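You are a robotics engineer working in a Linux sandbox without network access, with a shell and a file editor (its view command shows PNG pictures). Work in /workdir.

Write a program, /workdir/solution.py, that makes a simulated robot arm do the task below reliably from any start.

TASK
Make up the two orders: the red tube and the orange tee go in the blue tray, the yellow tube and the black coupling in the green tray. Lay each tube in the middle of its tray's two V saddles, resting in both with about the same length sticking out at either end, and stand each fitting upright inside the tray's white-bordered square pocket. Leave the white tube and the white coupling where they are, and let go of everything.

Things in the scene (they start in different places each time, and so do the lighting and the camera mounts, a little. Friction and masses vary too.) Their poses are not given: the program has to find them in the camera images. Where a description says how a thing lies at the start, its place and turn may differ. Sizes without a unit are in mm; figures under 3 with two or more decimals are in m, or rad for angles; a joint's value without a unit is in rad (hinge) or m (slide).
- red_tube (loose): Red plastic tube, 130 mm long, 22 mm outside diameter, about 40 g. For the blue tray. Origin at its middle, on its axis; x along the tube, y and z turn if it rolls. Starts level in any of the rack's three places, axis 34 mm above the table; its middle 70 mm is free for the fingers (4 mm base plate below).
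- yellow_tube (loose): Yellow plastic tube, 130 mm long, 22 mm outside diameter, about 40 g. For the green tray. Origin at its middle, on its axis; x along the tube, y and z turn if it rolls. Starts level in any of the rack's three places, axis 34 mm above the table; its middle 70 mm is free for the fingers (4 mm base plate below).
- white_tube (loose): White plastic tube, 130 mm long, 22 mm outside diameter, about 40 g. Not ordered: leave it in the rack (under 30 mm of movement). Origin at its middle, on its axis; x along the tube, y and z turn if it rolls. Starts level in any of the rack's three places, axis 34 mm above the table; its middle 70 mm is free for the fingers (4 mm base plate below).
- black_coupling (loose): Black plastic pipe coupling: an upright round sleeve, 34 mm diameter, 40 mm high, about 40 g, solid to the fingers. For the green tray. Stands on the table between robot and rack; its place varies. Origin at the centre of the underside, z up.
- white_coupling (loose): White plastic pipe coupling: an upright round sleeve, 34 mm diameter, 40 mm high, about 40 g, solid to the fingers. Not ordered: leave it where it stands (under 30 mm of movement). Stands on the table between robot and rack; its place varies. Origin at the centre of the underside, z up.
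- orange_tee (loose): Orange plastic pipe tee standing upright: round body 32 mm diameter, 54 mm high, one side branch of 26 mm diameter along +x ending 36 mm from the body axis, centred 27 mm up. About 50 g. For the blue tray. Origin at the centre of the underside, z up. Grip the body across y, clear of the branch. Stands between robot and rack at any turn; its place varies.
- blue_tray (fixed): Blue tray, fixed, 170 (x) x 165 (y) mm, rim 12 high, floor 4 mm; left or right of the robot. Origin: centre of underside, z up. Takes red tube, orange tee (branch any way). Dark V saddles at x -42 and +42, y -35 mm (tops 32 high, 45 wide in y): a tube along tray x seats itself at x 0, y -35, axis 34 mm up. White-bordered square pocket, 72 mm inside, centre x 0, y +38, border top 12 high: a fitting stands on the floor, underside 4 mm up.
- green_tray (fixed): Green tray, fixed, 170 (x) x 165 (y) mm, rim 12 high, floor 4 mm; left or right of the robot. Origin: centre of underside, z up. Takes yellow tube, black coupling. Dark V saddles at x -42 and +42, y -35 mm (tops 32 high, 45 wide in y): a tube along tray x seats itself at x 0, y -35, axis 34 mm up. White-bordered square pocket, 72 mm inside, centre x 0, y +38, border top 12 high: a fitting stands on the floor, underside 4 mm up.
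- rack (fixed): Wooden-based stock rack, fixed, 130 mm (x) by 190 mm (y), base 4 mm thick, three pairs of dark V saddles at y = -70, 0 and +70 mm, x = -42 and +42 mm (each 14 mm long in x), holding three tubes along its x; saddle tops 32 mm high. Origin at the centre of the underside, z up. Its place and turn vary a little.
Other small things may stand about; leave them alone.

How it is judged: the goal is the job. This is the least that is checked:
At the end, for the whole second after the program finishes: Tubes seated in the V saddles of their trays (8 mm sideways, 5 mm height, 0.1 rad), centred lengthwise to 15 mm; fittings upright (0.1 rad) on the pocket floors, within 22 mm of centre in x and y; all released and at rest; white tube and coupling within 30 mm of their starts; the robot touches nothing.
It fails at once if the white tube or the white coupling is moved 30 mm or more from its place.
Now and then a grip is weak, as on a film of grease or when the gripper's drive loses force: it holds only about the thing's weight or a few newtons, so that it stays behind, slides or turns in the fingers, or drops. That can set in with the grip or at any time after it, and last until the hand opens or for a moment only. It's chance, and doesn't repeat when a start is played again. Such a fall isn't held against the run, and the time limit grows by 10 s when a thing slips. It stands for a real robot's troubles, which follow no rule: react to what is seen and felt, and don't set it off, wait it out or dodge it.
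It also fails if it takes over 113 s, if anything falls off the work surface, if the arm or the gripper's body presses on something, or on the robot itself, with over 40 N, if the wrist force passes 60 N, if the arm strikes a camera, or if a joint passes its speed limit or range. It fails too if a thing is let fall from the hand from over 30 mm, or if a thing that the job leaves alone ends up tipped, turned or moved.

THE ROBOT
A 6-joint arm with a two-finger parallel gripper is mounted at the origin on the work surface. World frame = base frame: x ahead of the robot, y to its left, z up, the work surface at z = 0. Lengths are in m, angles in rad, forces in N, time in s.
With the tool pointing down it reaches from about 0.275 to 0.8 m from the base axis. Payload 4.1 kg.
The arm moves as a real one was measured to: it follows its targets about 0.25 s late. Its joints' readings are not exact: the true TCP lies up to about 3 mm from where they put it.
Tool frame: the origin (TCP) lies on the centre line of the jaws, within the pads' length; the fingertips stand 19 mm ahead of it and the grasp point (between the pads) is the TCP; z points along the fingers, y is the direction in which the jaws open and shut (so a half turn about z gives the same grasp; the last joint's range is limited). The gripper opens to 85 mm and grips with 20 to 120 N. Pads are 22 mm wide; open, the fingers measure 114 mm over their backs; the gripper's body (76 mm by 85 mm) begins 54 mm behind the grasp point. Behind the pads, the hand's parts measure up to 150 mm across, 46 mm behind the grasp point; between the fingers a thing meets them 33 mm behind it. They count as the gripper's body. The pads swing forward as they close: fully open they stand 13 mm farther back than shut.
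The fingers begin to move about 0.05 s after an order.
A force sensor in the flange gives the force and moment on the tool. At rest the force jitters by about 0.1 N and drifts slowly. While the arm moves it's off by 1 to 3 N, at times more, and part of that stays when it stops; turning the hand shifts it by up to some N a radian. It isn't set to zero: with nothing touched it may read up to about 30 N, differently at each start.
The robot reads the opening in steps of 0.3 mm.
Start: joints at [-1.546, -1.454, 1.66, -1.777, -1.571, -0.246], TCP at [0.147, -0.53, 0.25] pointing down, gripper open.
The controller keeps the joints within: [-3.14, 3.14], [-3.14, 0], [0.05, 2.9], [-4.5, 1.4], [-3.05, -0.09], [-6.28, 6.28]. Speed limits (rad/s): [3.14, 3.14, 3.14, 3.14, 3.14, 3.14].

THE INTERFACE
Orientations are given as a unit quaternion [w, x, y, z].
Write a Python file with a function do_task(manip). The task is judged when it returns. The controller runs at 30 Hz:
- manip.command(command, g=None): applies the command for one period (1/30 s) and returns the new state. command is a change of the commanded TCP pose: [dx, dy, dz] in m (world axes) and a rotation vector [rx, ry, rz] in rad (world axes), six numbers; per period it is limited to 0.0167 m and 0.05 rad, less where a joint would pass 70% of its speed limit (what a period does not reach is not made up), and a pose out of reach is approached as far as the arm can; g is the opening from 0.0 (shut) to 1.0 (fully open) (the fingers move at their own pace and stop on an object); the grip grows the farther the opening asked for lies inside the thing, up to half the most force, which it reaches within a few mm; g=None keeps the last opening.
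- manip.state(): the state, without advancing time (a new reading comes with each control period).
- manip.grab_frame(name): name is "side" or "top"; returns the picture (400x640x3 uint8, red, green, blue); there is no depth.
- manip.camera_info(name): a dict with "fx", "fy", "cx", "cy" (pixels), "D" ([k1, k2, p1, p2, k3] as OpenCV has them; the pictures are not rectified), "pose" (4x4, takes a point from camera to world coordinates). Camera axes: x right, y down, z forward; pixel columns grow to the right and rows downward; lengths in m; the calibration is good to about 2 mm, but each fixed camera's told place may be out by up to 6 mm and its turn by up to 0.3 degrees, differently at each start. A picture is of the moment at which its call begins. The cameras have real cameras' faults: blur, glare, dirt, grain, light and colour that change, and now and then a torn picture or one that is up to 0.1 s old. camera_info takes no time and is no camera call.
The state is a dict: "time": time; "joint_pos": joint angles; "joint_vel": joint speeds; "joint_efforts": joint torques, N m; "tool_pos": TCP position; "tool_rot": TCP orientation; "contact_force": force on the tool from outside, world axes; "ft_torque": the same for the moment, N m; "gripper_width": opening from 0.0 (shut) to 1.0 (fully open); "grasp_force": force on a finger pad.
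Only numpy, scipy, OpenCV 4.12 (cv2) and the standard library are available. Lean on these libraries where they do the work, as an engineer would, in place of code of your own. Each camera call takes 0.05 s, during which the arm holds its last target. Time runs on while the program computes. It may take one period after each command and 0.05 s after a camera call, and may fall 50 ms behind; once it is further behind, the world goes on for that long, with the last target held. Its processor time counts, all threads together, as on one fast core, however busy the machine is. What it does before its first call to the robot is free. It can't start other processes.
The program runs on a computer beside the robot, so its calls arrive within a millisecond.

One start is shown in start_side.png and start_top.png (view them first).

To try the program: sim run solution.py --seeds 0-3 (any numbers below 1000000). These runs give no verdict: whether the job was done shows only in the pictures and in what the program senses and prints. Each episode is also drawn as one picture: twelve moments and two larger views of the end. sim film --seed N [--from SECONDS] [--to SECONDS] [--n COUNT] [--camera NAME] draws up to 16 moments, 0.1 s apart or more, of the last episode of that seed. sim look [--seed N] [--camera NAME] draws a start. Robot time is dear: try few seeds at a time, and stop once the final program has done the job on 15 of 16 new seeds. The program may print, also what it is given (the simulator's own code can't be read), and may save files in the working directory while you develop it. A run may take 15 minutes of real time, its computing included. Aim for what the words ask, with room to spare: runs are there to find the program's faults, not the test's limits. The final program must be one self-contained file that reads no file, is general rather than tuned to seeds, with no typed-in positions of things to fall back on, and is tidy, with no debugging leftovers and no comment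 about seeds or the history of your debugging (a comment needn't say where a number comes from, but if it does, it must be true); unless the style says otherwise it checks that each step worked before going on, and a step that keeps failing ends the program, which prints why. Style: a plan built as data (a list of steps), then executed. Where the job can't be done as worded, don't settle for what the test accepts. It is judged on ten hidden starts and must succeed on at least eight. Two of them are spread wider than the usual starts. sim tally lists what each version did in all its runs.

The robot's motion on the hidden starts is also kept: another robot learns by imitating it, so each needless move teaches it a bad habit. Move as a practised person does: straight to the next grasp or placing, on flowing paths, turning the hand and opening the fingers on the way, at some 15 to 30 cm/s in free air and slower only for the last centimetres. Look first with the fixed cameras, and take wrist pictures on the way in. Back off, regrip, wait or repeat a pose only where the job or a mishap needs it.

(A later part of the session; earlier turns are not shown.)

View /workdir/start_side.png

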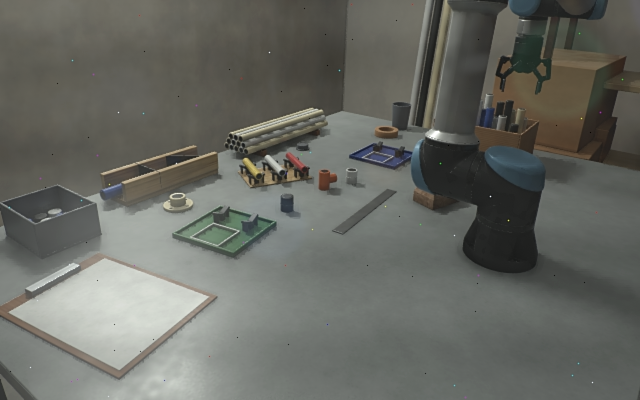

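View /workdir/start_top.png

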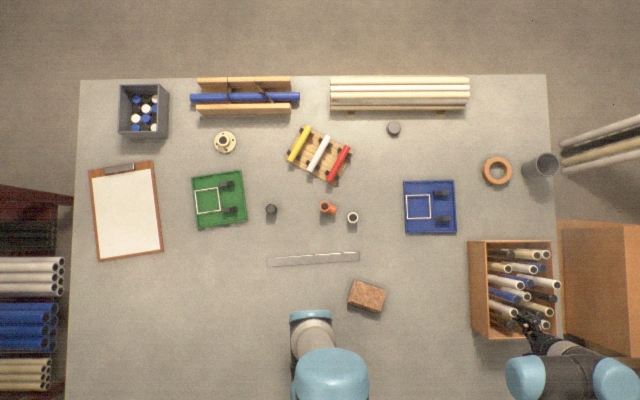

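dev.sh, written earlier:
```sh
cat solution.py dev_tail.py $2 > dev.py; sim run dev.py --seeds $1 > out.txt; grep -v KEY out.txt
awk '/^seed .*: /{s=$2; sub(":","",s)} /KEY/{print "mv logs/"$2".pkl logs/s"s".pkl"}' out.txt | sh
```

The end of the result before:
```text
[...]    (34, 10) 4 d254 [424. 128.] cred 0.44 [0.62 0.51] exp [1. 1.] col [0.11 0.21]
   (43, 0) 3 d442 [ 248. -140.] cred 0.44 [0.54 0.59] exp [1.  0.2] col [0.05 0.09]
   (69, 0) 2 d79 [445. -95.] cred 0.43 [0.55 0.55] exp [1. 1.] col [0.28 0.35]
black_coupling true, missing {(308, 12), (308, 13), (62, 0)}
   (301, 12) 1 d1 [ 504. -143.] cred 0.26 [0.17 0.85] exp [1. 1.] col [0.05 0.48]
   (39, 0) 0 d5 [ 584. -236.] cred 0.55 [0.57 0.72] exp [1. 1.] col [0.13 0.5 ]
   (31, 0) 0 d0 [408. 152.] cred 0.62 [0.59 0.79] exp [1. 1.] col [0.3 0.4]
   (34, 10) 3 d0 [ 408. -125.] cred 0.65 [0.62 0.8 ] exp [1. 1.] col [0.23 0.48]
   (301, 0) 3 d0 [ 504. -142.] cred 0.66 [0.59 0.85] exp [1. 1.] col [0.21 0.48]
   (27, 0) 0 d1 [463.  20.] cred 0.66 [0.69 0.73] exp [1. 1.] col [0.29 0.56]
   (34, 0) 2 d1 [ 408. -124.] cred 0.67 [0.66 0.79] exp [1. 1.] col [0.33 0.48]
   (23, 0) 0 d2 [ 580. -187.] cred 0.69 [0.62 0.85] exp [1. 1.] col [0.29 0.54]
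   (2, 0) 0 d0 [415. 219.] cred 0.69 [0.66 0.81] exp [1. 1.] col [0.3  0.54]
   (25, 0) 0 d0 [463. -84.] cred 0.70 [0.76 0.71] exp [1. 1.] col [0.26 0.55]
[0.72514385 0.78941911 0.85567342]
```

```bash
cd /workdir && python3 - <<'EOF'
from ed import rep,between
rep('np.prod([Patch(view, [thing], scene).explained(thing) + 0.1 for view in views])','np.prod([Patch(view, [thing], scene).explained(thing) * exposure(view, thing) + 0.1 for view in views])')
rep('''    """Try fitted candidates in turn, until one is beyond doubt; gives the best of them."""
    rated = []
    for thing in candidates:
        rated.append((credibility(views, thing, scene), thing))
''','''    """Try fitted candidates, likeliest first, until one is beyond doubt; gives the best of them."""
    rated = []
    for rank, thing in enumerate(candidates):
        rated.append((credibility(views, thing, scene) * 0.95 ** rank, thing))
''')
rep('likeliest(views, spun(tee, 0.0), known)','likeliest(views, spun(tee, 0.0) + spun(tee, 0.010), known)')
rep("np.arange(12) * np.pi / 6, 8, weight=weight)","np.arange(12) * np.pi / 6, 6, weight=weight)")
EOF
python3 aug.py 0 1 10 11 12 13 14; python3 tp.py 0 12 | cut -c1-14; head -50 rl.py
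```

```text
(2, 1) [251, 134] yellow_tube 6.6 0.00
(11, 1) [248, 119] rack 6.6 0.01; red_tube 12.7 0.00; yellow_tube 10.5 0.01; black_coupling 6.3 0.00
(34, 1) [245, 244] red_tube 5.8 0.00
(36, 1) [248, 226] orange_tee 0.6 0.28
(308, 1) [232, 98] green_tray 23.4 0.22
(311, 1) [256, 105] orange_tee 23.9 3.00
(314, 1) [231, 218] green_tray 49.6 2.90; rack 5.6 0.00; red_tube 5.8 0.00
(320, 1) [237, 239] orange_tee 21.3 0.23
(340, 1) [245, 215] blue_tray 1044.8 0.76
(24, 10) ['top', 'orange_tee', 0.73, 28, 159] cannot see the orange_tee (match 0.12)
(29, 10) ['top', 'orange_tee', 0.64, 32, 147] cannot see the orange_tee (match 0.13)
(34, 10) ['top', 'orange_tee', 0.75, 32, 212] cannot see the orange_tee (match 0.09)
(57, 10) ['top', 'orange_tee', 0.7, 20, 182] cannot see the orange_tee (match 0.06)
(64, 11) ['side', 'orange_tee', 0.7, 24, 217] blue_tray 5.7 1.57
(308, 12) ['top', 'black_coupling', 0.52, 13, 205] cannot see the black_coupling (match 0.09)
(308, 13) ['side', 'black_coupling', 0.46, 26, 140] cannot see the black_coupling (match 0.09)
(5, 14) ['top', 'white_coupling', 0.57, 16, 238] no room for the fingers around the black_coupling
(9, 14) ['top', 'white_coupling', 0.6, 20, 255] white_coupling 471.7 0.00
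(22, 14) ['top', 'white_coupling', 0.71, 16, 142] white_coupling 379.7 0.00
(26, 14) ['top', 'white_coupling', 0.75, 34, 204] cannot see the white_coupling (match 0.10)
(29, 14) ['top', 'white_coupling', 0.5, 25, 199] cannot see the black_coupling (match 0.07)
(33, 14) ['top', 'white_coupling', 0.74, 32, 210] white_coupling 325.2 0.00
(34, 14) ['top', 'white_coupling', 0.73, 23, 114] no room for the fingers around the orange_tee
(56, 14) ['top', 'white_coupling', 0.68, 27, 155] white_coupling 320.6 0.00
(311, 14) ['top', 'white_coupling', 0.7, 19, 209] orange_tee 24.0 3.02
(320, 14) ['top', 'white_coupling', 0.46, 15, 166] cannot see the white_coupling (match 0.10)
(321, 14) ['top', 'white_coupling', 0.62, 34, 183] white_coupling 411.4 0.00
27 of 854
0 1.38 0.14  |
1 1.35 0.18  |
2 1.82 0.21  |
3 1.63 0.07  |
4 1.31 0.23  |
5 1.23 0.17  |
6 1.33 0.14  |
7 1.31 0.07  |
8 1.22 0.15  |
9 1.24 0.15  |
10 1.26 0.16  
11 1.29 0.17  
import os; os.environ['OPENBLAS_NUM_THREADS']='1'
import pickle,cv2,numpy as np,sys,time
import solution as V
np.set_printoptions(precision=1,suppress=True)
def load(f):
    log,fr,info,scs=pickle.load(open(f,'rb'));cams=[V.Camera(info[n]) for n in('top','side')]
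    def views(k,e=(None,None)): return [V.View(c,[fr[6*k+i+2*j][1] for j in range(3)],fr[6*k][2]['tool_pos'],e[i]) for i,c in enumerate(cams)]
    v0=views(0);sc0=V.survey(*v0)
    def at(k):
        sc=[c for a,b,c in scs if b<=6*k][-1]
        return views(k,v0),{n:V.Thing(n,p,V.Rotation.from_quat(q),sc0[n].shadow) for n,(p,q) in sc.items()}
    return at
if __name__=='__main__':
  T=[]
  for a in sys.argv[1:]:
    f,k,n=a.split(':');vs,sc=load(f'logs/{f}.pkl')(int(k));n=[x for x in V.ORDERS if x.startswith(n)][0];t0=time.time()
    try:t=V.relocate(vs,sc[n],sc.values())
    except V.StepFailed as e:print(a,e);continue
    print(a,t.pos*1e3,t.axis*100,t.rot.apply(V.X)*100,'%.2fs'%(time.time()-t0));R=[]
    for v in vs:
        b=v.camera.project(t.pos).astype(int)-28;im=cv2.resize((v.rgb[b[1]:b[1]+56,b[0]:b[0]+56,::-1].clip(0,1.6)/1.6)**.75*255,None,fx=6,fy=6,interpolation=cv2.INTER_CUBIC).clip(0,255).astype(np.uint8);R.append(im.copy())
        for l,p in V.outlines(v.camera,t,V.MODELS[t.kind][0]):
            if l[1]!='bore':cv2.polylines(im,[np.round(((p-b+.5)*6-.5)*16).astype(np.int32)],True,(255,0,255),1,cv2.LINE_AA,4)
        R.append(im)
    T.append(np.vstack(R))
  cv2.imwrite('z.png',np.hstack(T))
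```

```bash
cd /workdir && python3 - <<'EOF'
from ed import rep,between
rep('''    scene[tee.name] = fit(views, likeliest(views, spun(tee, 0.0) + spun(tee, 0.010), known), known, PLANAR)
''','''    rivals = [likeliest(views, spun(tee, 0.0), known), spun(tee, 0.012)[6]]     # the second swaps body and branch
    scene[tee.name] = likeliest(views, [fit(views, rival, known, PLANAR) for rival in rivals], known)
''')
between('''    rings = peaks(score * allowed, 3)''','def find_light','''    rated = []
    for cell in peaks(score * allowed, 6):
        ring = Thing("white_coupling", np.r_[GRID[cell], HEIGHT["coupling"] / 2], turn(0))
        thing = fit([top], ring, scene, SLIDE)
        rated.append((max(score[cell], 0) ** 0.15 * Patch(top, [thing], scene).explained(thing), thing))
        if rated[-1][0] > 0.7:
            break
    score, thing = max(rated, key=lambda item: item[0])
    require(score, 0.25, thing.name)
    return thing


''')
rep('''def find_white_coupling(views, scene, allowed):''','''def find_white_coupling(top, scene, allowed):''')
rep('''against its model."""
    top = views[0]
''','''against its model."""
''')
rep('find_white_coupling(views, known, bare)','find_white_coupling(top, known, bare)')
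EOF
python3 aug.py 0 1 2 14 28
```

```text
(9, 0) [] white_coupling 471.6 0.00
(56, 0) [] white_coupling 320.4 0.00
(2, 1) [251, 134] yellow_tube 6.6 0.00
(9, 1) [244, 122] white_coupling 471.2 0.00
(11, 1) [248, 119] rack 6.6 0.01; red_tube 12.7 0.00; yellow_tube 10.5 0.01; black_coupling 6.3 0.00
(34, 1) [245, 244] red_tube 5.8 0.00
(36, 1) [248, 226] orange_tee 0.6 0.28
(45, 1) [247, 123] white_coupling 487.1 0.00
(56, 1) [205, 99] white_coupling 320.5 0.00
(308, 1) [232, 98] green_tray 23.4 0.22
(311, 1) [256, 105] orange_tee 23.9 3.00; white_coupling 557.6 0.00
(314, 1) [231, 218] green_tray 49.6 2.90; rack 5.6 0.00; red_tube 5.8 0.00
(320, 1) [237, 239] orange_tee 21.3 0.23
(340, 1) [245, 215] blue_tray 1044.8 0.76; white_coupling 32.4 0.00
(9, 2) [221, 124] white_coupling 471.6 0.00
(18, 2) [248, 247] white_coupling 280.1 0.00
(20, 2) [248, 228] yellow_tube 6.1 0.00
(49, 2) [225, 233] red_tube 5.1 0.04
(53, 2) [208, 215] blue_tray 6.4 0.00
(56, 2) [231, 127] white_coupling 320.4 0.00
(308, 2) [238, 236] green_tray 21.6 0.20; yellow_tube 7.7 0.00; white_coupling 6.4 0.00
(340, 2) [246, 237] cannot see the black_coupling (match 0.12)
(341, 2) [254, 103] white_coupling 445.8 0.00
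(5, 14) ['top', 'white_coupling', 0.57, 16, 238] no room for the fingers around the black_coupling
(9, 14) ['top', 'white_coupling', 0.6, 20, 255] white_coupling 471.7 0.00
(10, 14) ['top', 'white_coupling', 0.75, 33, 180] white_coupling 420.8 0.00
(11, 14) ['top', 'white_coupling', 0.68, 24, 255] white_coupling 228.8 0.00
(18, 14) ['top', 'white_coupling', 0.63, 28, 255] white_coupling 279.9 0.00
(22, 14) ['top', 'white_coupling', 0.71, 16, 142] white_coupling 379.7 0.00
(26, 14) ['top', 'white_coupling', 0.75, 34, 204] white_coupling 201.7 0.00
(33, 14) ['top', 'white_coupling', 0.74, 32, 210] white_coupling 325.2 0.00
(34, 14) ['top', 'white_coupling', 0.73, 23, 114] no room for the fingers around the orange_tee
(56, 14) ['top', 'white_coupling', 0.68, 27, 155] white_coupling 320.6 0.00
(313, 14) ['top', 'white_coupling', 0.65, 20, 255] white_coupling 422.0 0.00
(320, 14) ['top', 'white_coupling', 0.46, 15, 166] white_coupling 483.9 0.00
(321, 14) ['top', 'white_coupling', 0.62, 34, 183] white_coupling 411.4 0.00
(345, 14) ['top', 'white_coupling', 0.67, 34, 229] white_coupling 526.1 0.00
(5, 28) ['top', 'white_coupling', 0.5, 26, 246] no room for the fingers around the black_coupling
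(9, 28) ['top', 'white_coupling', 0.73, 14, 255] white_coupling 471.6 0.00
(18, 28) ['top', 'white_coupling', 0.73, 24, 181] white_coupling 279.9 0.00
(34, 28) ['top', 'white_coupling', 0.72, 28, 157] cannot see the white_coupling (match 0.23)
(45, 28) ['top', 'white_coupling', 0.65, 29, 239] white_coupling 487.6 0.00
(56, 28) ['top', 'white_coupling', 0.65, 16, 255] white_coupling 320.5 0.00
(64, 28) ['top', 'white_coupling', 0.74, 21, 255] white_coupling 333.1 0.00
(306, 28) ['top', 'white_coupling', 0.73, 33, 172] white_coupling 299.2 0.00
(313, 28) ['top', 'white_coupling', 0.51, 19, 255] white_coupling 422.0 0.00
(320, 28) ['top', 'white_coupling', 0.64, 33, 174] white_coupling 484.0 0.00
(321, 28) ['top', 'white_coupling', 0.51, 27, 179] white_coupling 411.9 0.00
48 of 610
```

```bash
cd /workdir && python3 - <<'EOF'
import ed
from ed import rep,between
old=open('sol_v2.bak').read()
between('def find_white_coupling','def find_light',old[old.index('def find_white_coupling'):old.index('def find_light')])
rep('find_white_coupling(top, known, bare)','find_white_coupling(views, known, bare)')
rep('''    score = (rim - bore + rim - around) / np.maximum(table, 0.3) - 2 * tint
    rings = peaks(score * allowed, 3)
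    require(score[rings[0]], 0.1, "white_coupling")
''','''    score = ((rim - bore + rim - around) / np.maximum(table, 0.3) - 2 * tint) * allowed
    rings = peaks(score, 4)
    require(score[rings[0]], 0.04, "white_coupling")
''')
rep('if score[cell] > 0.5 * score[rings[0]]:','if score[cell] > 0.4 * score[rings[0]]:')
rep('''    bare &= GRID[..., 0] < scene["rack"].pos[0] + 0.12      # fittings stand between robot and rack
''','''    bare = bare * np.interp(GRID[..., 0] - scene["rack"].pos[0], (-0.03, 0.15), (1, 0))     # seldom behind the rack
''')
rep('bare &= ~covered','bare *= ~covered')
rep('''    bare = (np.abs(GRID[..., 1]) < CLEAR_HALF_WIDTH) & ~covered(scene["rack"], (0.070, 0.100))
''','''    # The fittings stand on the bare table, most likely between robot and rack.
    bare = (np.abs(GRID[..., 1]) < CLEAR_HALF_WIDTH) & ~covered(scene["rack"], (0.070, 0.100))
''')
rep('(-0.03, 0.15), (1, 0))     # seldom behind the rack','(-0.03, 0.06, 0.20), (1, 0.5, 0))')
EOF
python3 aug.py 0 1 2 14 28 12
```

```text
(2, 1) [251, 134] yellow_tube 6.6 0.00
(11, 1) [248, 119] rack 6.6 0.01; red_tube 12.7 0.00; yellow_tube 10.5 0.01; black_coupling 6.3 0.00
(34, 1) [245, 244] red_tube 5.8 0.00
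(36, 1) [248, 226] orange_tee 0.6 0.28
(308, 1) [232, 98] green_tray 23.4 0.22
(311, 1) [256, 105] orange_tee 23.9 3.00
(314, 1) [231, 218] green_tray 49.6 2.90; rack 5.6 0.00; red_tube 5.8 0.00
(320, 1) [237, 239] orange_tee 21.3 0.23
(340, 1) [245, 215] blue_tray 1044.8 0.76
(20, 2) [248, 228] yellow_tube 6.1 0.00
(36, 2) [232, 131] orange_tee 0.6 0.25
(49, 2) [225, 233] red_tube 5.1 0.04
(53, 2) [208, 215] blue_tray 6.4 0.00
(308, 2) [238, 236] green_tray 21.6 0.20; yellow_tube 7.7 0.00; white_coupling 6.4 0.00
(340, 2) [246, 237] cannot see the black_coupling (match 0.12)
(347, 2) [242, 210] cannot see the orange_tee (match 0.07)
(5, 14) ['top', 'white_coupling', 0.57, 16, 238] no room for the fingers around the black_coupling
(26, 14) ['top', 'white_coupling', 0.75, 34, 204] white_coupling 346.8 0.00
(29, 14) ['top', 'white_coupling', 0.5, 25, 199] cannot see the black_coupling (match 0.07)
(34, 14) ['top', 'white_coupling', 0.73, 23, 114] no room for the fingers around the orange_tee
(321, 14) ['top', 'white_coupling', 0.62, 34, 183] white_coupling 411.4 0.00
(5, 28) ['top', 'white_coupling', 0.5, 26, 246] no room for the fingers around the black_coupling
(29, 28) ['top', 'white_coupling', 0.62, 16, 103] cannot see the black_coupling (match 0.06)
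(34, 28) ['top', 'white_coupling', 0.72, 28, 157] no room for the fingers around the orange_tee
(306, 28) ['top', 'white_coupling', 0.73, 33, 172] white_coupling 299.2 0.00
(320, 28) ['top', 'white_coupling', 0.64, 33, 174] white_coupling 484.0 0.00
(308, 12) ['top', 'black_coupling', 0.52, 13, 205] cannot see the black_coupling (match 0.07)
27 of 732
```

```bash
cd /workdir && python3 - <<'EOF'
from d3 import *
sr=V.search
def s2(top,name,*a,**k):
    r=sr(top,name,*a,**k)
    if name=='black_coupling':print([(round(float(x),3),(t.pos[:2]*1e3).round().tolist()) for x,t in r])
    return r
V.search=s2
fl=V.find_light
def f2(*a):r=fl(*a);print('light',r.round(2));return r
V.find_light=f2
for a in[(308,0),(308,12),(308,13),(29,14)]:
    print(a,ref[a[0]]['black_coupling'][0].round(3))
    for r in g(a):
        if r[1]=='black_coupling' and r[3]<.05:print('  ',r[2],'d%.0f'%(r[3]*1e3),r[4].round(3),np.round(r[5],2))
EOF
```

```text
(308, 0) [0.537 0.085 0.02 ]
light [-0.23 -0.71  0.  ]
[(0.054, [534.0, 82.0]), (0.016, [531.0, 52.0]), (0.014, [615.0, -155.0]), (0.011, [435.0, 73.0]), (0.011, [501.0, -164.0]), (0.011, [564.0, -92.0]), (0.01, [204.0, -239.0]), (0.009, [174.0, -227.0])]
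light [-0.   -0.75  0.  ]
   0 d0 [0.537 0.085 0.02 ] [0.76 0.76]
   1 d25 [0.529 0.061 0.02 ] [0.68 0.  ]
(308, 12) [0.537 0.085 0.02 ]
light [-0.23 -0.71  0.  ]
[(0.022, [534.0, 67.0]), (0.013, [609.0, -158.0]), (0.011, [501.0, -164.0]), (0.011, [564.0, -92.0]), (0.01, [435.0, 73.0]), (0.01, [204.0, -239.0]), (0.009, [174.0, -227.0]), (0.008, [537.0, -26.0])]
light [-0.   -0.75  0.  ]
   0 d18 [0.534 0.067 0.02 ] [0.54 0.  ]
(308, 13) [0.537 0.085 0.02 ]
light [-0.23 -0.71  0.  ]
[(0.022, [531.0, 67.0]), (0.011, [435.0, 73.0]), (0.011, [501.0, -164.0]), (0.01, [618.0, -155.0]), (0.01, [204.0, -239.0]), (0.009, [564.0, -92.0]), (0.009, [174.0, -227.0]), (0.009, [540.0, -26.0])]
light [-0.3  0.   0. ]
   0 d19 [0.532 0.067 0.02 ] [0.62 0.  ]
(29, 14) [ 0.512 -0.161  0.02 ]
light [-0.23 -0.71  0.  ]
[(0.021, [489.0, -116.0]), (0.019, [444.0, 28.0]), (0.015, [453.0, -41.0]), (0.013, [459.0, -110.0]), (0.009, [204.0, -236.0]), (0.009, [495.0, -188.0]), (0.008, [174.0, -227.0]), (0.007, [546.0, 97.0])]
light [0.61 0.44 0.  ]
   5 d29 [ 0.494 -0.184  0.02 ] [0.83 0.  ]
```

```bash
cd /workdir && python3 - <<'EOF'
from ed import rep,between
between('''    rows = (along_sight(''','    # A second opinion','''
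    def fitted(blob):
        casters = [replace(blob, pos=blob.pos - rise * shadow) for rise in np.arange(0.008, 0.045, 0.006)]
        return fit(views, likeliest(views, along_sight(blob, side.camera) + casters, scene), scene, SLIDE)

    thing = most_credible(views, (fitted(replace(blob, shadow=shadow)) for _, blob in blobs), scene)
''')
EOF
python3 aug.py 0 12 13 14; awk 'length>120{print FNR}' solution.py; sed -n '/^def credibility/,/^def find_clutter/p' solution.py | sed -n '45,300p'; python3 tp.py 300 348 | awk '{t=$2+$3; if(t>m)m=t; s+=t} /g[0-6] |g[0-6]$|g-/{print} END{print "max",m,"mean",s/NR}'
```

```text
(15, 12) ['top', 'black_coupling', 0.73, 32, 132] no room for the fingers around the black_coupling
(71, 12) ['top', 'black_coupling', 0.74, 33, 206] black_coupling 339.8 0.00
(15, 13) ['side', 'black_coupling', 0.49, 15, 238] no room for the fingers around the black_coupling
(324, 13) ['side', 'black_coupling', 0.6, 23, 180] no room for the fingers around the black_coupling
(5, 14) ['top', 'white_coupling', 0.57, 16, 238] no room for the fingers around the black_coupling
(26, 14) ['top', 'white_coupling', 0.75, 34, 204] white_coupling 346.8 0.00
(29, 14) ['top', 'white_coupling', 0.5, 25, 199] cannot see the black_coupling (match 0.07)
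(34, 14) ['top', 'white_coupling', 0.73, 23, 114] no room for the fingers around the orange_tee
(321, 14) ['top', 'white_coupling', 0.62, 34, 183] white_coupling 411.4 0.00
9 of 488
    ground = top.camera.birds_eye(top.likeness(colour) * top.unhidden, height)
    rots = [turn(yaw) for yaw in yaws]
    scores = np.array([cv2.filter2D(ground, -1, footprint_filter(kind, rot)) for rot in rots])
    best = scores.max(axis=0) * weight
    return [(best[cell], Thing(name, np.array([*GRID[cell], height]), rots[scores[:, cell[0], cell[1]].argmax()]))
            for cell in peaks(best, count)]


def covered(thing, half_size):
    """The cells of GRID within a rectangle about a thing."""
    local = (GRID - thing.pos[:2]) @ turn(thing.yaw).as_matrix()[:2, :2]
    return (np.abs(local[..., 0]) < half_size[0]) & (np.abs(local[..., 1]) < half_size[1])


def require(score, least, name):
    if score < least:
        raise StepFailed(f"cannot see the {name} (match {score:.2f})")


def most_credible(views, candidates, scene):
    """Try fitted candidates, likeliest first, until one is beyond doubt; gives the best of them."""
    rated = []
    for rank, thing in enumerate(candidates):
        rated.append((credibility(views, thing, scene) * 0.95 ** rank, thing))
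        if rated[-1][0] > 0.55:
            break
    score, thing = max(rated, key=lambda item: item[0])
    require(score, 0.15, thing.name)
    return thing


def find_tray(views, name):
    top, side = views
    beside = side.camera.birds_eye(np.maximum(side.likeness(name.split("_")[0]), 1 - side.unhidden), 0.010)
    weight = cv2.blur(beside, (41, 41)) + 0.2
    (score, tray), = search(top, name, 0.010, np.arange(0, np.pi / 2, np.pi / 18), weight=weight)
    require(score, 0.05, name)
    return orient_tray([top], replace(tray, pos=tray.pos * (1, 1, 0)))


def orient_tray(views, tray):
    """A tray is nearly square, so all four turns are tried before it is fitted from above."""
    turns = [replace(tray, rot=turn(tray.yaw + k * np.pi / 2)) for k in range(4)]
    return fit(views[:1], likeliest(views, turns, []), [], PLANAR)


def find_red_tube(top):
    yaws, near = np.arange(-np.pi / 2, np.pi / 2, np.pi / 18), np.abs(GRID[..., 1]) < CLEAR_HALF_WIDTH
    (score, tube), = search(top, "red_tube", SEAT[2], yaws, weight=near)
    require(score, 0.08, tube.name)
    return fit([top], tube, [], PLANAR)


def find_stock(views, red):
    """The rack and its three tubes, in whichever arrangement around the red tube shows the right colours."""
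    def layout(places):
        rack = Thing("rack", red.to_world(-places[0] * Y) * (1, 1, 0), red.rot)
        return [rack] + [Thing(name, rack.to_world((0, place, SEAT[2])), red.rot)
                         for name, place in zip(("red_tube", "yellow_tube", "white_tube"), places)]

    def agreement(things):
        tints = {"rack": (1, 0, -1), "red": (1, -1, 0), "yellow": (0, 1, -1)}
        return sum(np.dot(cv2.mean(view.rgb, silhouette(view, [thing]))[:3], tints[thing.colour])
                   for view in views for thing in things[:3])

    rack, *tubes = max(map(layout, permutations(RACK_PLACES)), key=agreement)
    rack = fit(views[:1], rack, tubes, PLANAR)
    tubes = [fit(views[:1], tube, [rack], PLANAR) for tube in tubes]
    for tube in tubes:
        if np.abs(rack.to_local(tube.pos)[1] - RACK_PLACES).min() > 0.010:
            raise StepFailed(f"the {tube.name} is not seen in any of the rack's places")
    return [rack] + tubes


def align_side(side, things):
    """Turn the side camera so that the things, as found from above, fall on their colours."""
    reach, total = 12, 0
    for thing in things:
        mask = silhouette(side, [thing])
        u, v, width, height = cv2.boundingRect(mask)
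        if width:
            area = np.pad(side.likeness(thing.colour), reach)[v:v + height + 2 * reach, u:u + width + 2 * reach]
            shape = mask[v:v + height, u:u + width].astype(np.float32)
            total = total + cv2.matchTemplate(area, shape / shape.sum(), cv2.TM_CCORR)
    du, dv = (np.array(cv2.minMaxLoc(total)[3]) - reach) / side.camera.matrix[0, 0]
    side.camera.correct(np.r_[0, 0, 0, side.camera.told_pose[:3, :3] @ (dv, -du, 0)])


def find_white_coupling(views, scene, allowed):
    """It shows from above as a dark bore in a bright ring. The likeliest such rings are tried against its model."""
    top = views[0]
    ground = top.camera.birds_eye(top.value - top.chroma, HEIGHT["coupling"])
    radius = np.hypot(*np.mgrid[-12:13, -12:13]) * CELL

    def mean(inner, outer):
        ring = ((radius >= inner) & (radius < outer)).astype(np.float32)
        return cv2.filter2D(ground, -1, ring / ring.sum())

    bore, rim, around = mean(0, 0.009), mean(0.013, 0.017), mean(0.022, 0.034)
    table = top.camera.birds_eye(top.value / np.maximum(top.shade, 1e-3), HEIGHT["coupling"])
    tint = cv2.blur(top.camera.birds_eye(top.chroma, HEIGHT["coupling"]), (15, 15))
    score = ((rim - bore + rim - around) / np.maximum(table, 0.3) - 2 * tint) * allowed
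    rings = peaks(score, 4)
    require(score[rings[0]], 0.04, "white_coupling")
    rated = []
    for cell in rings:
        if score[cell] > 0.4 * score[rings[0]]:
            ring = Thing("white_coupling", np.r_[GRID[cell], HEIGHT["coupling"] / 2], turn(0))
            thing = fit([top], ring, scene, SLIDE)
            rated.append((score[cell] * credibility(views, thing, scene), thing))
    return max(rated, key=lambda item: item[0])[1]


def find_light(top, fittings, scene):
    """The way shadows fall, judged from those of standing fittings."""
    options = [turn(k * np.pi / 10).apply(length * X) for k in range(20) for length in (0.3, 0.75)]
    costs = 0
    for fitting in fittings:
        patch = Patch(top, [fitting], scene, margin=7)
        costs += np.array([patch.cost(replace(fitting, shadow=shadow)) for shadow in options])
    return options[np.argmin(costs)]


def spun(tee, pivot):
    """A tee in twelve turns about a point that lies pivot along its branch."""
    middle = tee.to_world(pivot * X)
    rots = [turn(k * np.pi / 6) * tee.rot for k in range(12)]
    return [replace(tee, pos=middle - rot.apply(pivot * X), rot=rot) for rot in rots]


def along_sight(thing, camera):
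    """A thing at a row of places nearer to and farther from a camera."""
    away = turn(heading(thing.pos - camera.pos)).apply(X)
    return [replace(thing, pos=thing.pos + step * away) for step in np.arange(-0.020, 0.036, 0.004)]


def find_tee(views, scene, allowed):
    """Wood and cork have nearly its colour, so several orange blobs are tried against its model."""
    (top, side), height = views, HEIGHT["tee"] / 2
    weight = allowed * (standing_out(side, "orange", height) + 0.2)
    blobs = search(top, "orange_tee", height, np.arange(12) * np.pi / 6, 6, weight=weight)
    tees = (fit(views, likeliest(views, spun(blob, 0.010), scene), scene, PLANAR) for _, blob in blobs)
    return most_credible(views, tees, scene)


def find_black_coupling(views, scene, allowed, shadow):
    """Shadows and grey things look much like it, so several dark blobs are tried against its model."""
    (top, side), height = views, HEIGHT["coupling"] / 2
    blobs = search(top, "black_coupling", height, [0], 8, weight=allowed * standing_out(side, "black", height))

    def fitted(blob):
        casters = [replace(blob, pos=blob.pos - rise * shadow) for rise in np.arange(0.008, 0.045, 0.006)]
        return fit(views, likeliest(views, along_sight(blob, side.camera) + casters, scene), scene, SLIDE)

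    thing = most_credible(views, (fitted(replace(blob, shadow=shadow)) for _, blob in blobs), scene)
    # A second opinion that starts from the side view alone, where the shadow does not mislead.
    rival = fit([side], likeliest([side], along_sight(replace(thing, shadow=None), side.camera), scene), scene, SLIDE)
    rival = fit(views, replace(rival, shadow=find_light(top, [rival], scene)), scene, SLIDE)
    return fit(views, likeliest(views, [thing, rival], scene, margin=5), scene, SLIDE)


def reconcile(cameras, things, pixels, pixel_spread):
    """Adjust both mounts, within their tolerances, and the things' places until the views agree."""
    mount_spread = np.array([0.003] * 3 + [0.002] * 3)
    places = np.array([thing.pos for thing in things])

    def apply(x):
        for camera, twist in zip(cameras, x[:12].reshape(2, 6)):
            camera.correct(twist * mount_spread)
        return places + 0.003 * np.pad(x[12:].reshape(-1, 2), ((0, 0), (0, 1)))

    def residual(x):
        points = apply(x)
        errors = np.ravel([(camera.project(points) - seen) / pixel_spread for camera, seen in zip(cameras, pixels)])
        return np.r_[x[:12], errors / (1 + errors ** 2 / 4) ** 0.3]

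    points = apply(least_squares(residual, np.zeros(12 + 2 * len(things)), ftol=1e-4).x)
    return {thing.name: replace(thing, pos=point) for thing, point in zip(things, points)}


def survey(top, side):
    """Find everything as it stands at the start; gives a dict of things by name."""
    views = [top, side]
    trays, red = [find_tray(views, name) for name in ("blue_tray", "green_tray")], find_red_tube(top)
    align_side(side, trays + [red])
    things = [orient_tray(views, tray) for tray in trays] + find_stock(views, red)
    beside = [fit([side], thing, things, SLIDE) for thing in things]
    pixels = [view.camera.project([thing.pos for thing in seen]) for view, seen in ((top, things), (side, beside))]
    spread = [[(0.2 if thing.colour in HUES else 0.6) / (exposure(side, thing) ** 2 + 0.01)] for thing in things]
    scene = reconcile([top.camera, side.camera], things, pixels, np.array(spread))
    # The fittings stand on the bare table, most likely between robot and rack.
    bare = (np.abs(GRID[..., 1]) < CLEAR_HALF_WIDTH) & ~covered(scene["rack"], (0.070, 0.100))
    bare = bare * np.interp(GRID[..., 0] - scene["rack"].pos[0], (-0.03, 0.06, 0.20), (1, 0.5, 0))
    for tray in trays:
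        bare *= ~covered(scene[tray.name], (0.09, 0.09))
    known = scene.values()
    scene["orange_tee"] = find_tee(views, known, bare)
    bare *= ~covered(scene["orange_tee"], (0.025, 0.025))
    scene["white_coupling"] = find_white_coupling(views, known, bare)
    bare *= ~covered(scene["white_coupling"], (0.025, 0.025))
    shadow = find_light(top, [scene["orange_tee"], scene["white_coupling"]], known)
    scene["black_coupling"] = find_black_coupling(views, known, bare, shadow)
    tee, white = (replace(scene[name], shadow=shadow) for name in ("orange_tee", "white_coupling"))
    rivals = [likeliest(views, spun(tee, 0.0), known), spun(tee, 0.012)[6]]     # the second swaps body and branch
    scene[tee.name] = likeliest(views, [fit(views, rival, known, PLANAR) for rival in rivals], known)
    scene[white.name] = fit(views, white, known, SLIDE)
    loose = [thing for thing in known if thing.kind in DIAMETER]
    for view in views:
        taken = silhouette(view, loose, 2)
        for _, polygon in [shade for thing in loose for shade in shadows(view.camera, thing)]:
            cv2.fillConvexPoly(taken, np.round(polygon).astype(np.int32), 1)
        view.bare = (1.0 - taken) * view.unhidden
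    return scene


def find_clutter(top, scene):
330 1.47 0.12  | ora z35 o46 y-126 g4 > y-171 g12 | red z37 o50 y170 g12 > y174 g12 | bla z29 o62 y180 g12 > y180 g9 | yel z37 o50 y170 g12 > y171 g12
max 1.69 mean 1.34521
```

```bash
cd /workdir && python3 - <<'EOF'
from ed import rep
rep('''    def fitted(blob):
        casters''','''    def fitted(blob):                       # the blob may be the coupling or the shadow that it casts
        casters''')
EOF
cp solution_before_tidy.bak oldsol.py; python3 - <<'EOF'
import rl,glob,pickle,numpy as np,oldsol,solution
n=0
for f in sorted(glob.glob('logs/*.pkl')):
    log,fr,info,scs=pickle.load(open(f,'rb'))
    jobs=sorted({(b//6,a.split()[1]) for a,b,c in scs if a.startswith('recover') and a.split()[1] in solution.ORDERS and b+6<=len(fr)})
    if not jobs:continue
    out=[]
    for V in(oldsol,solution):
        rl.V=V;at=rl.load(f);o=[]
        for k,name in jobs:
            vs,sc=at(k)
            try:o.append(V.relocate(vs,sc[name],sc.values()))
            except V.StepFailed:o.append(None)
        out.append(o)
    for j,a,b in zip(jobs,*out):
        n+=1
        if a is None or b is None or np.linalg.norm(a.pos-b.pos)>.003 or abs(a.axis@b.axis)<.97:print(f,j,*[None if t is None else ((t.pos*1e3).round(),t.axis.round(2)) for t in(a,b)])
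print(n,'compared')
EOF
rm oldsol.py; sim run solution.py --seeds 400-403 | grep -v drawn; python3 ends.py 400 401 402 403
```

View /workdir/z.png

```text
40 compared
seed 400: ran (30.72 s, 2.52 s of it while the program computed)
  peaks (forces smoothed over 0.04 s; joint_speed as a share of its limit): {'wrist_N': 16.29, 'joint_speed': 0.45}
  printed:
    Both orders are made up.
seed 401: ran (27.72 s, 1.43 s of it while the program computed)
  peaks (forces smoothed over 0.04 s; joint_speed as a share of its limit): {'wrist_N': 17.71, 'joint_speed': 0.28}
  printed:
    Both orders are made up.
seed 402: ran (30.15 s, 1.88 s of it while the program computed)
  peaks (forces smoothed over 0.04 s; joint_speed as a share of its limit): {'wrist_N': 17.76, 'joint_speed': 0.42}
  printed:
    Both orders are made up.
seed 403: ran (32.07 s, 1.8 s of it while the program computed)
  peaks (forces smoothed over 0.04 s; joint_speed as a share of its limit): {'wrist_N': 23.69, 'joint_speed': 0.41}
  printed:
    Both orders are made up.
4 run
```

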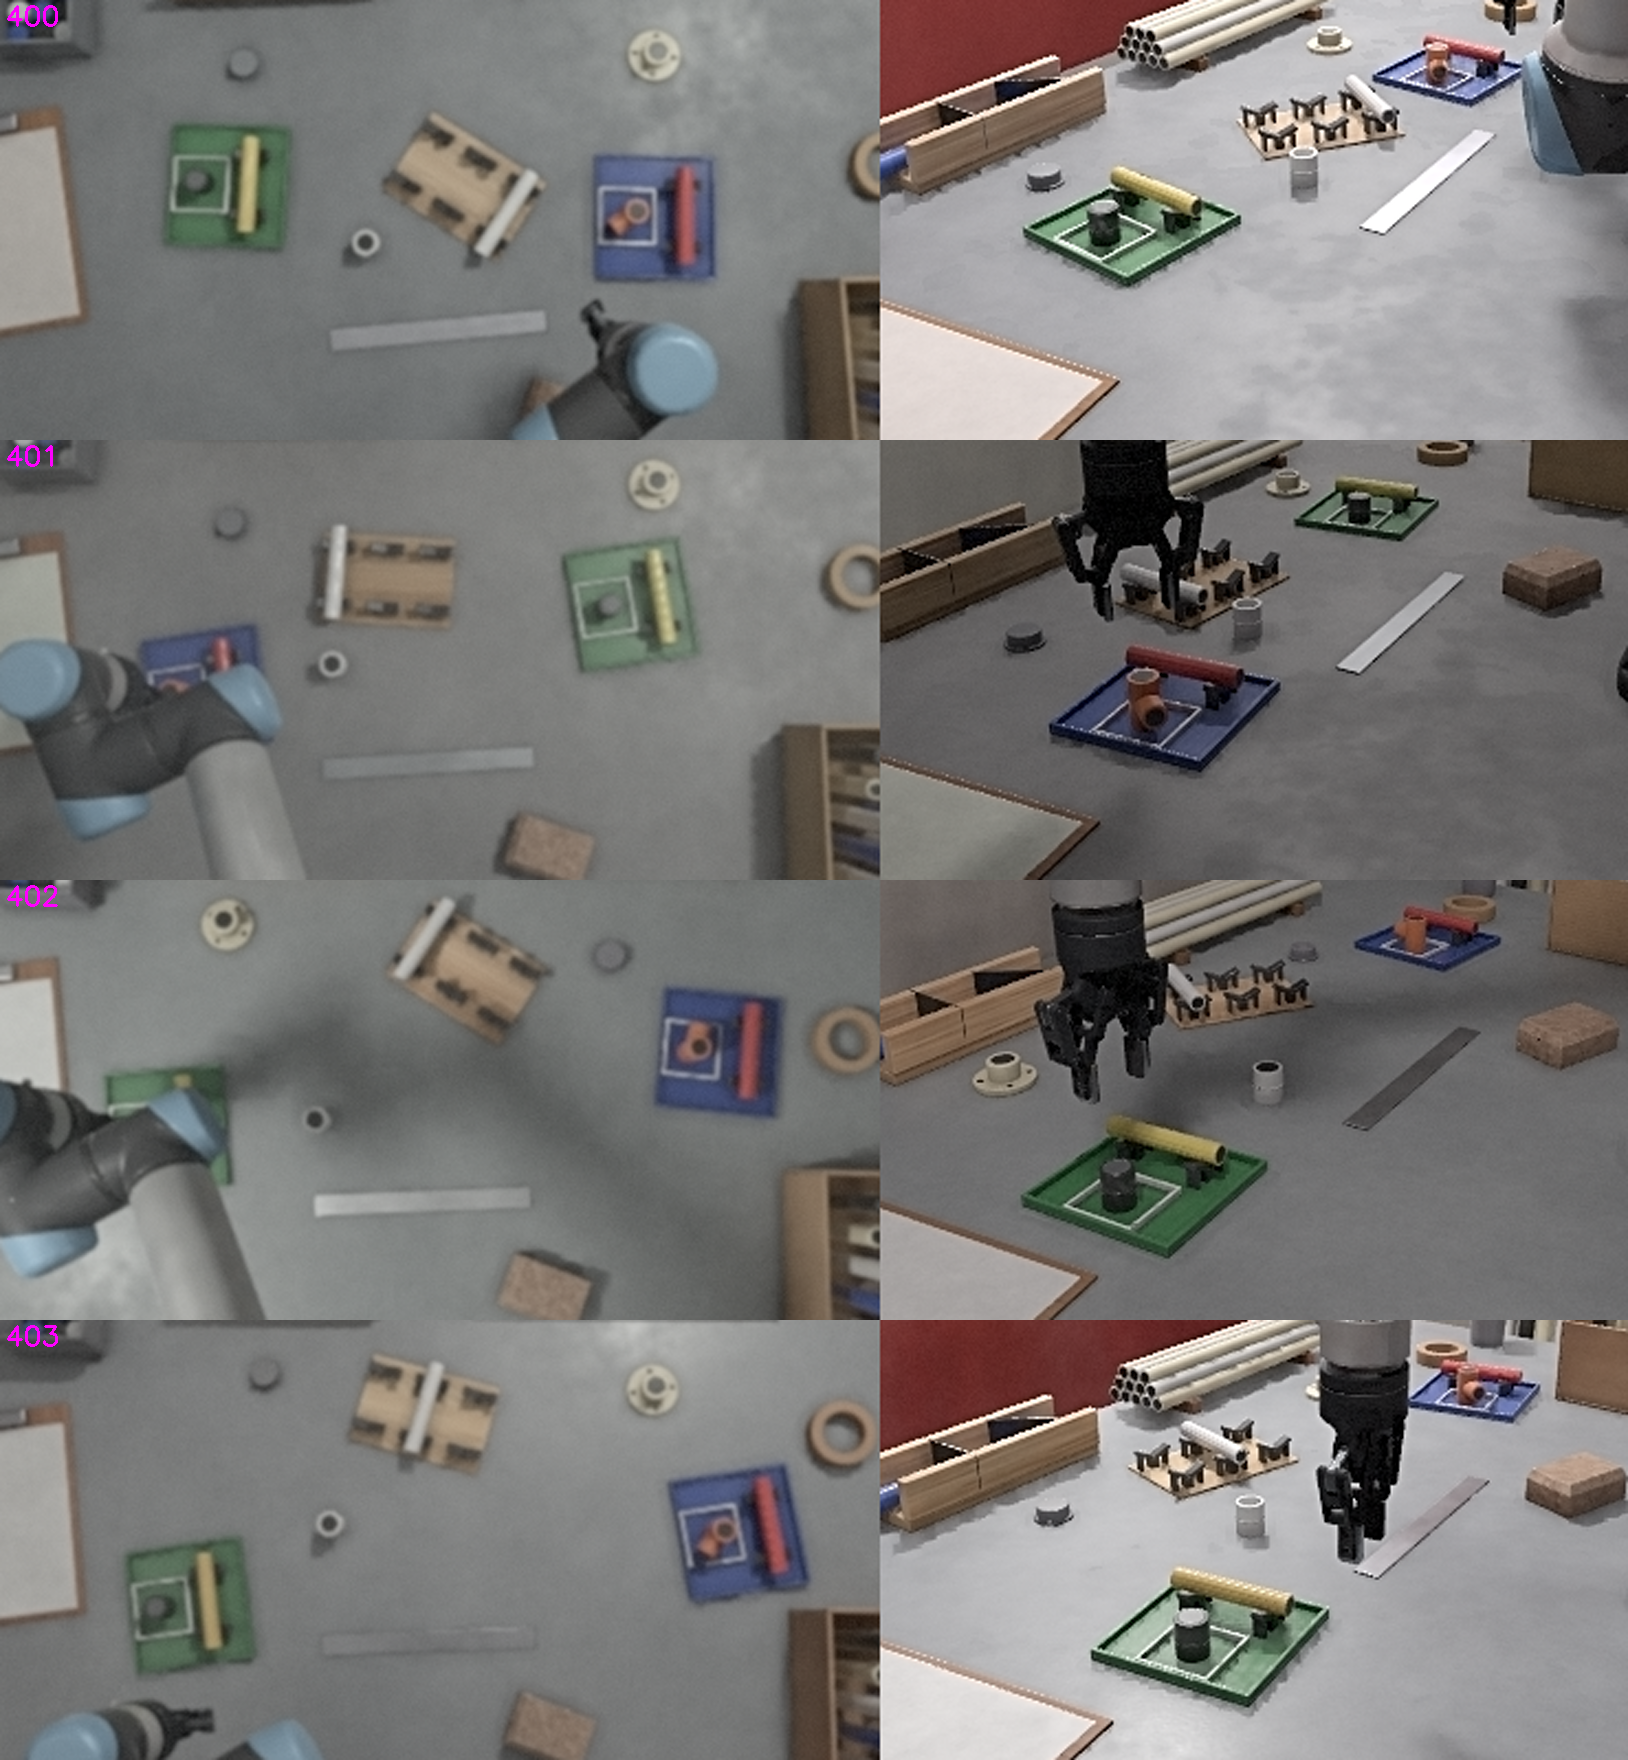

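```bash
cd /workdir && sim run solution.py --seeds 404-407 | grep -v drawn; python3 ends.py 404 405 406 407
```

View /workdir/z.png

```text
seed 404: ran (30.7 s, 1.23 s of it while the program computed)
  peaks (forces smoothed over 0.04 s; joint_speed as a share of its limit): {'wrist_N': 19.01, 'joint_speed': 0.39}
  printed:
    Both orders are made up.
seed 405: ran (32.74 s, 1.91 s of it while the program computed)
  peaks (forces smoothed over 0.04 s; joint_speed as a share of its limit): {'wrist_N': 17.63, 'joint_speed': 0.54}
  printed:
    Both orders are made up.
seed 406: ran (27.23 s, 1.33 s of it while the program computed)
  peaks (forces smoothed over 0.04 s; joint_speed as a share of its limit): {'wrist_N': 15.28, 'joint_speed': 0.32}
  printed:
    Both orders are made up.
seed 407: ran (26.95 s, 1.15 s of it while the program computed)
  peaks (forces smoothed over 0.04 s; joint_speed as a share of its limit): {'wrist_N': 19.14, 'joint_speed': 0.34}
  printed:
    Both orders are made up.
4 run
```

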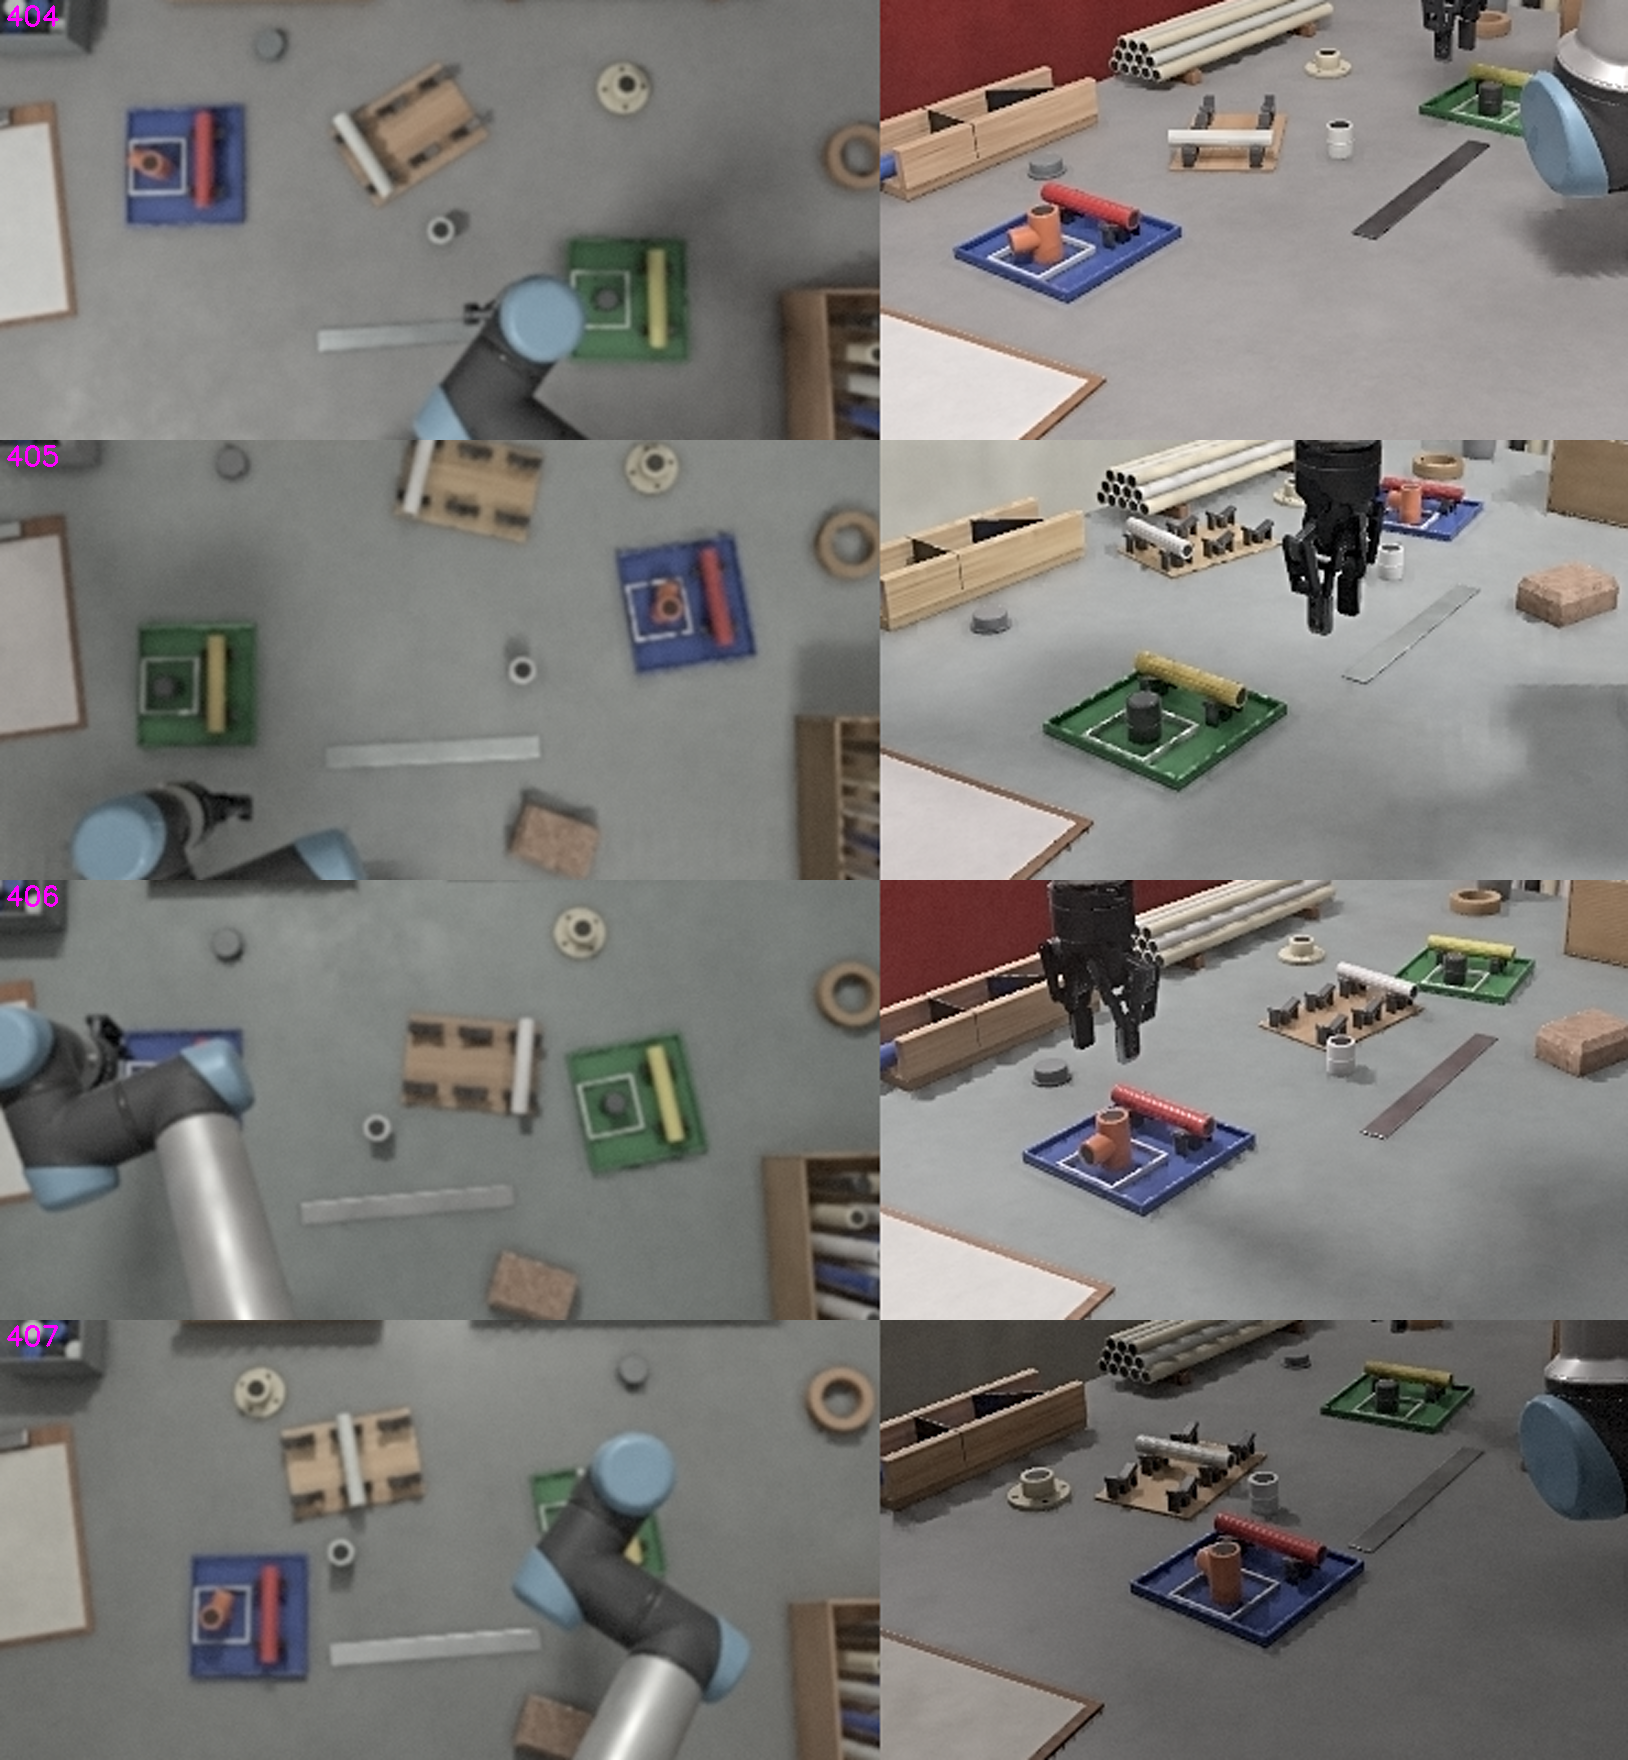

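```bash
cd /workdir && sh dev.sh 405-405 | grep -v "pick\|place"; sh dev.sh 400-400 | grep -v "pick\|place"
```

```text
seed 405: ran (32.71 s, 1.84 s of it while the program computed)
  peaks (forces smoothed over 0.04 s; joint_speed as a share of its limit): {'wrist_N': 17.63, 'joint_speed': 0.54}
  printed:
       confirm red_tube [1.0, 1.0] [0.9 0.3 0. ] yaw -0.00
       confirm yellow_tube [0.0, 1.0] [ 1.3 -0.9  0. ] yaw -0.01
       confirm orange_tee [1.0, 1.0] [-0.6 -5.   0. ] yaw 0.05
       confirm black_coupling [0.0, 1.0] None 
       relocate black_coupling [417.3 364.8  24. ] axis [  0.   0. 100.] off [-5.5 -0.1  0. ]
    30.4 inspect orders dF [-1.4  1.4  1.1] grip 0 w 42.0 bias [0.9 4.2 0. ]
    Both orders are made up.
seed 405 drawn, picture: /workdir/pics/film_164_405.png
1 run
seed 400: ran (30.82 s, 2.62 s of it while the program computed)
  peaks (forces smoothed over 0.04 s; joint_speed as a share of its limit): {'wrist_N': 16.29, 'joint_speed': 0.45}
  printed:
       confirm red_tube [0.0, 1.0] [ 2.  -1.3  0. ] yaw 0.02
       confirm yellow_tube [1.0, 1.0] [-1.5 -0.8  0. ] yaw 0.00
       confirm orange_tee [0.0, 1.0] None 
       confirm black_coupling [1.0, 1.0] [ 2.1 -1.8  0. ] yaw 0.00
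       relocate orange_tee [ 490.  -276.6   31. ] axis [  0.   0. 100.] off [ 2.4 -3.8  0. ]
    28.4 inspect orders dF [-1.3  2.4 -1. ] grip 0 w 51.9 bias [0. 0. 0.]
    Both orders are made up.
seed 400 drawn, picture: /workdir/pics/film_165_400.png
1 run
```

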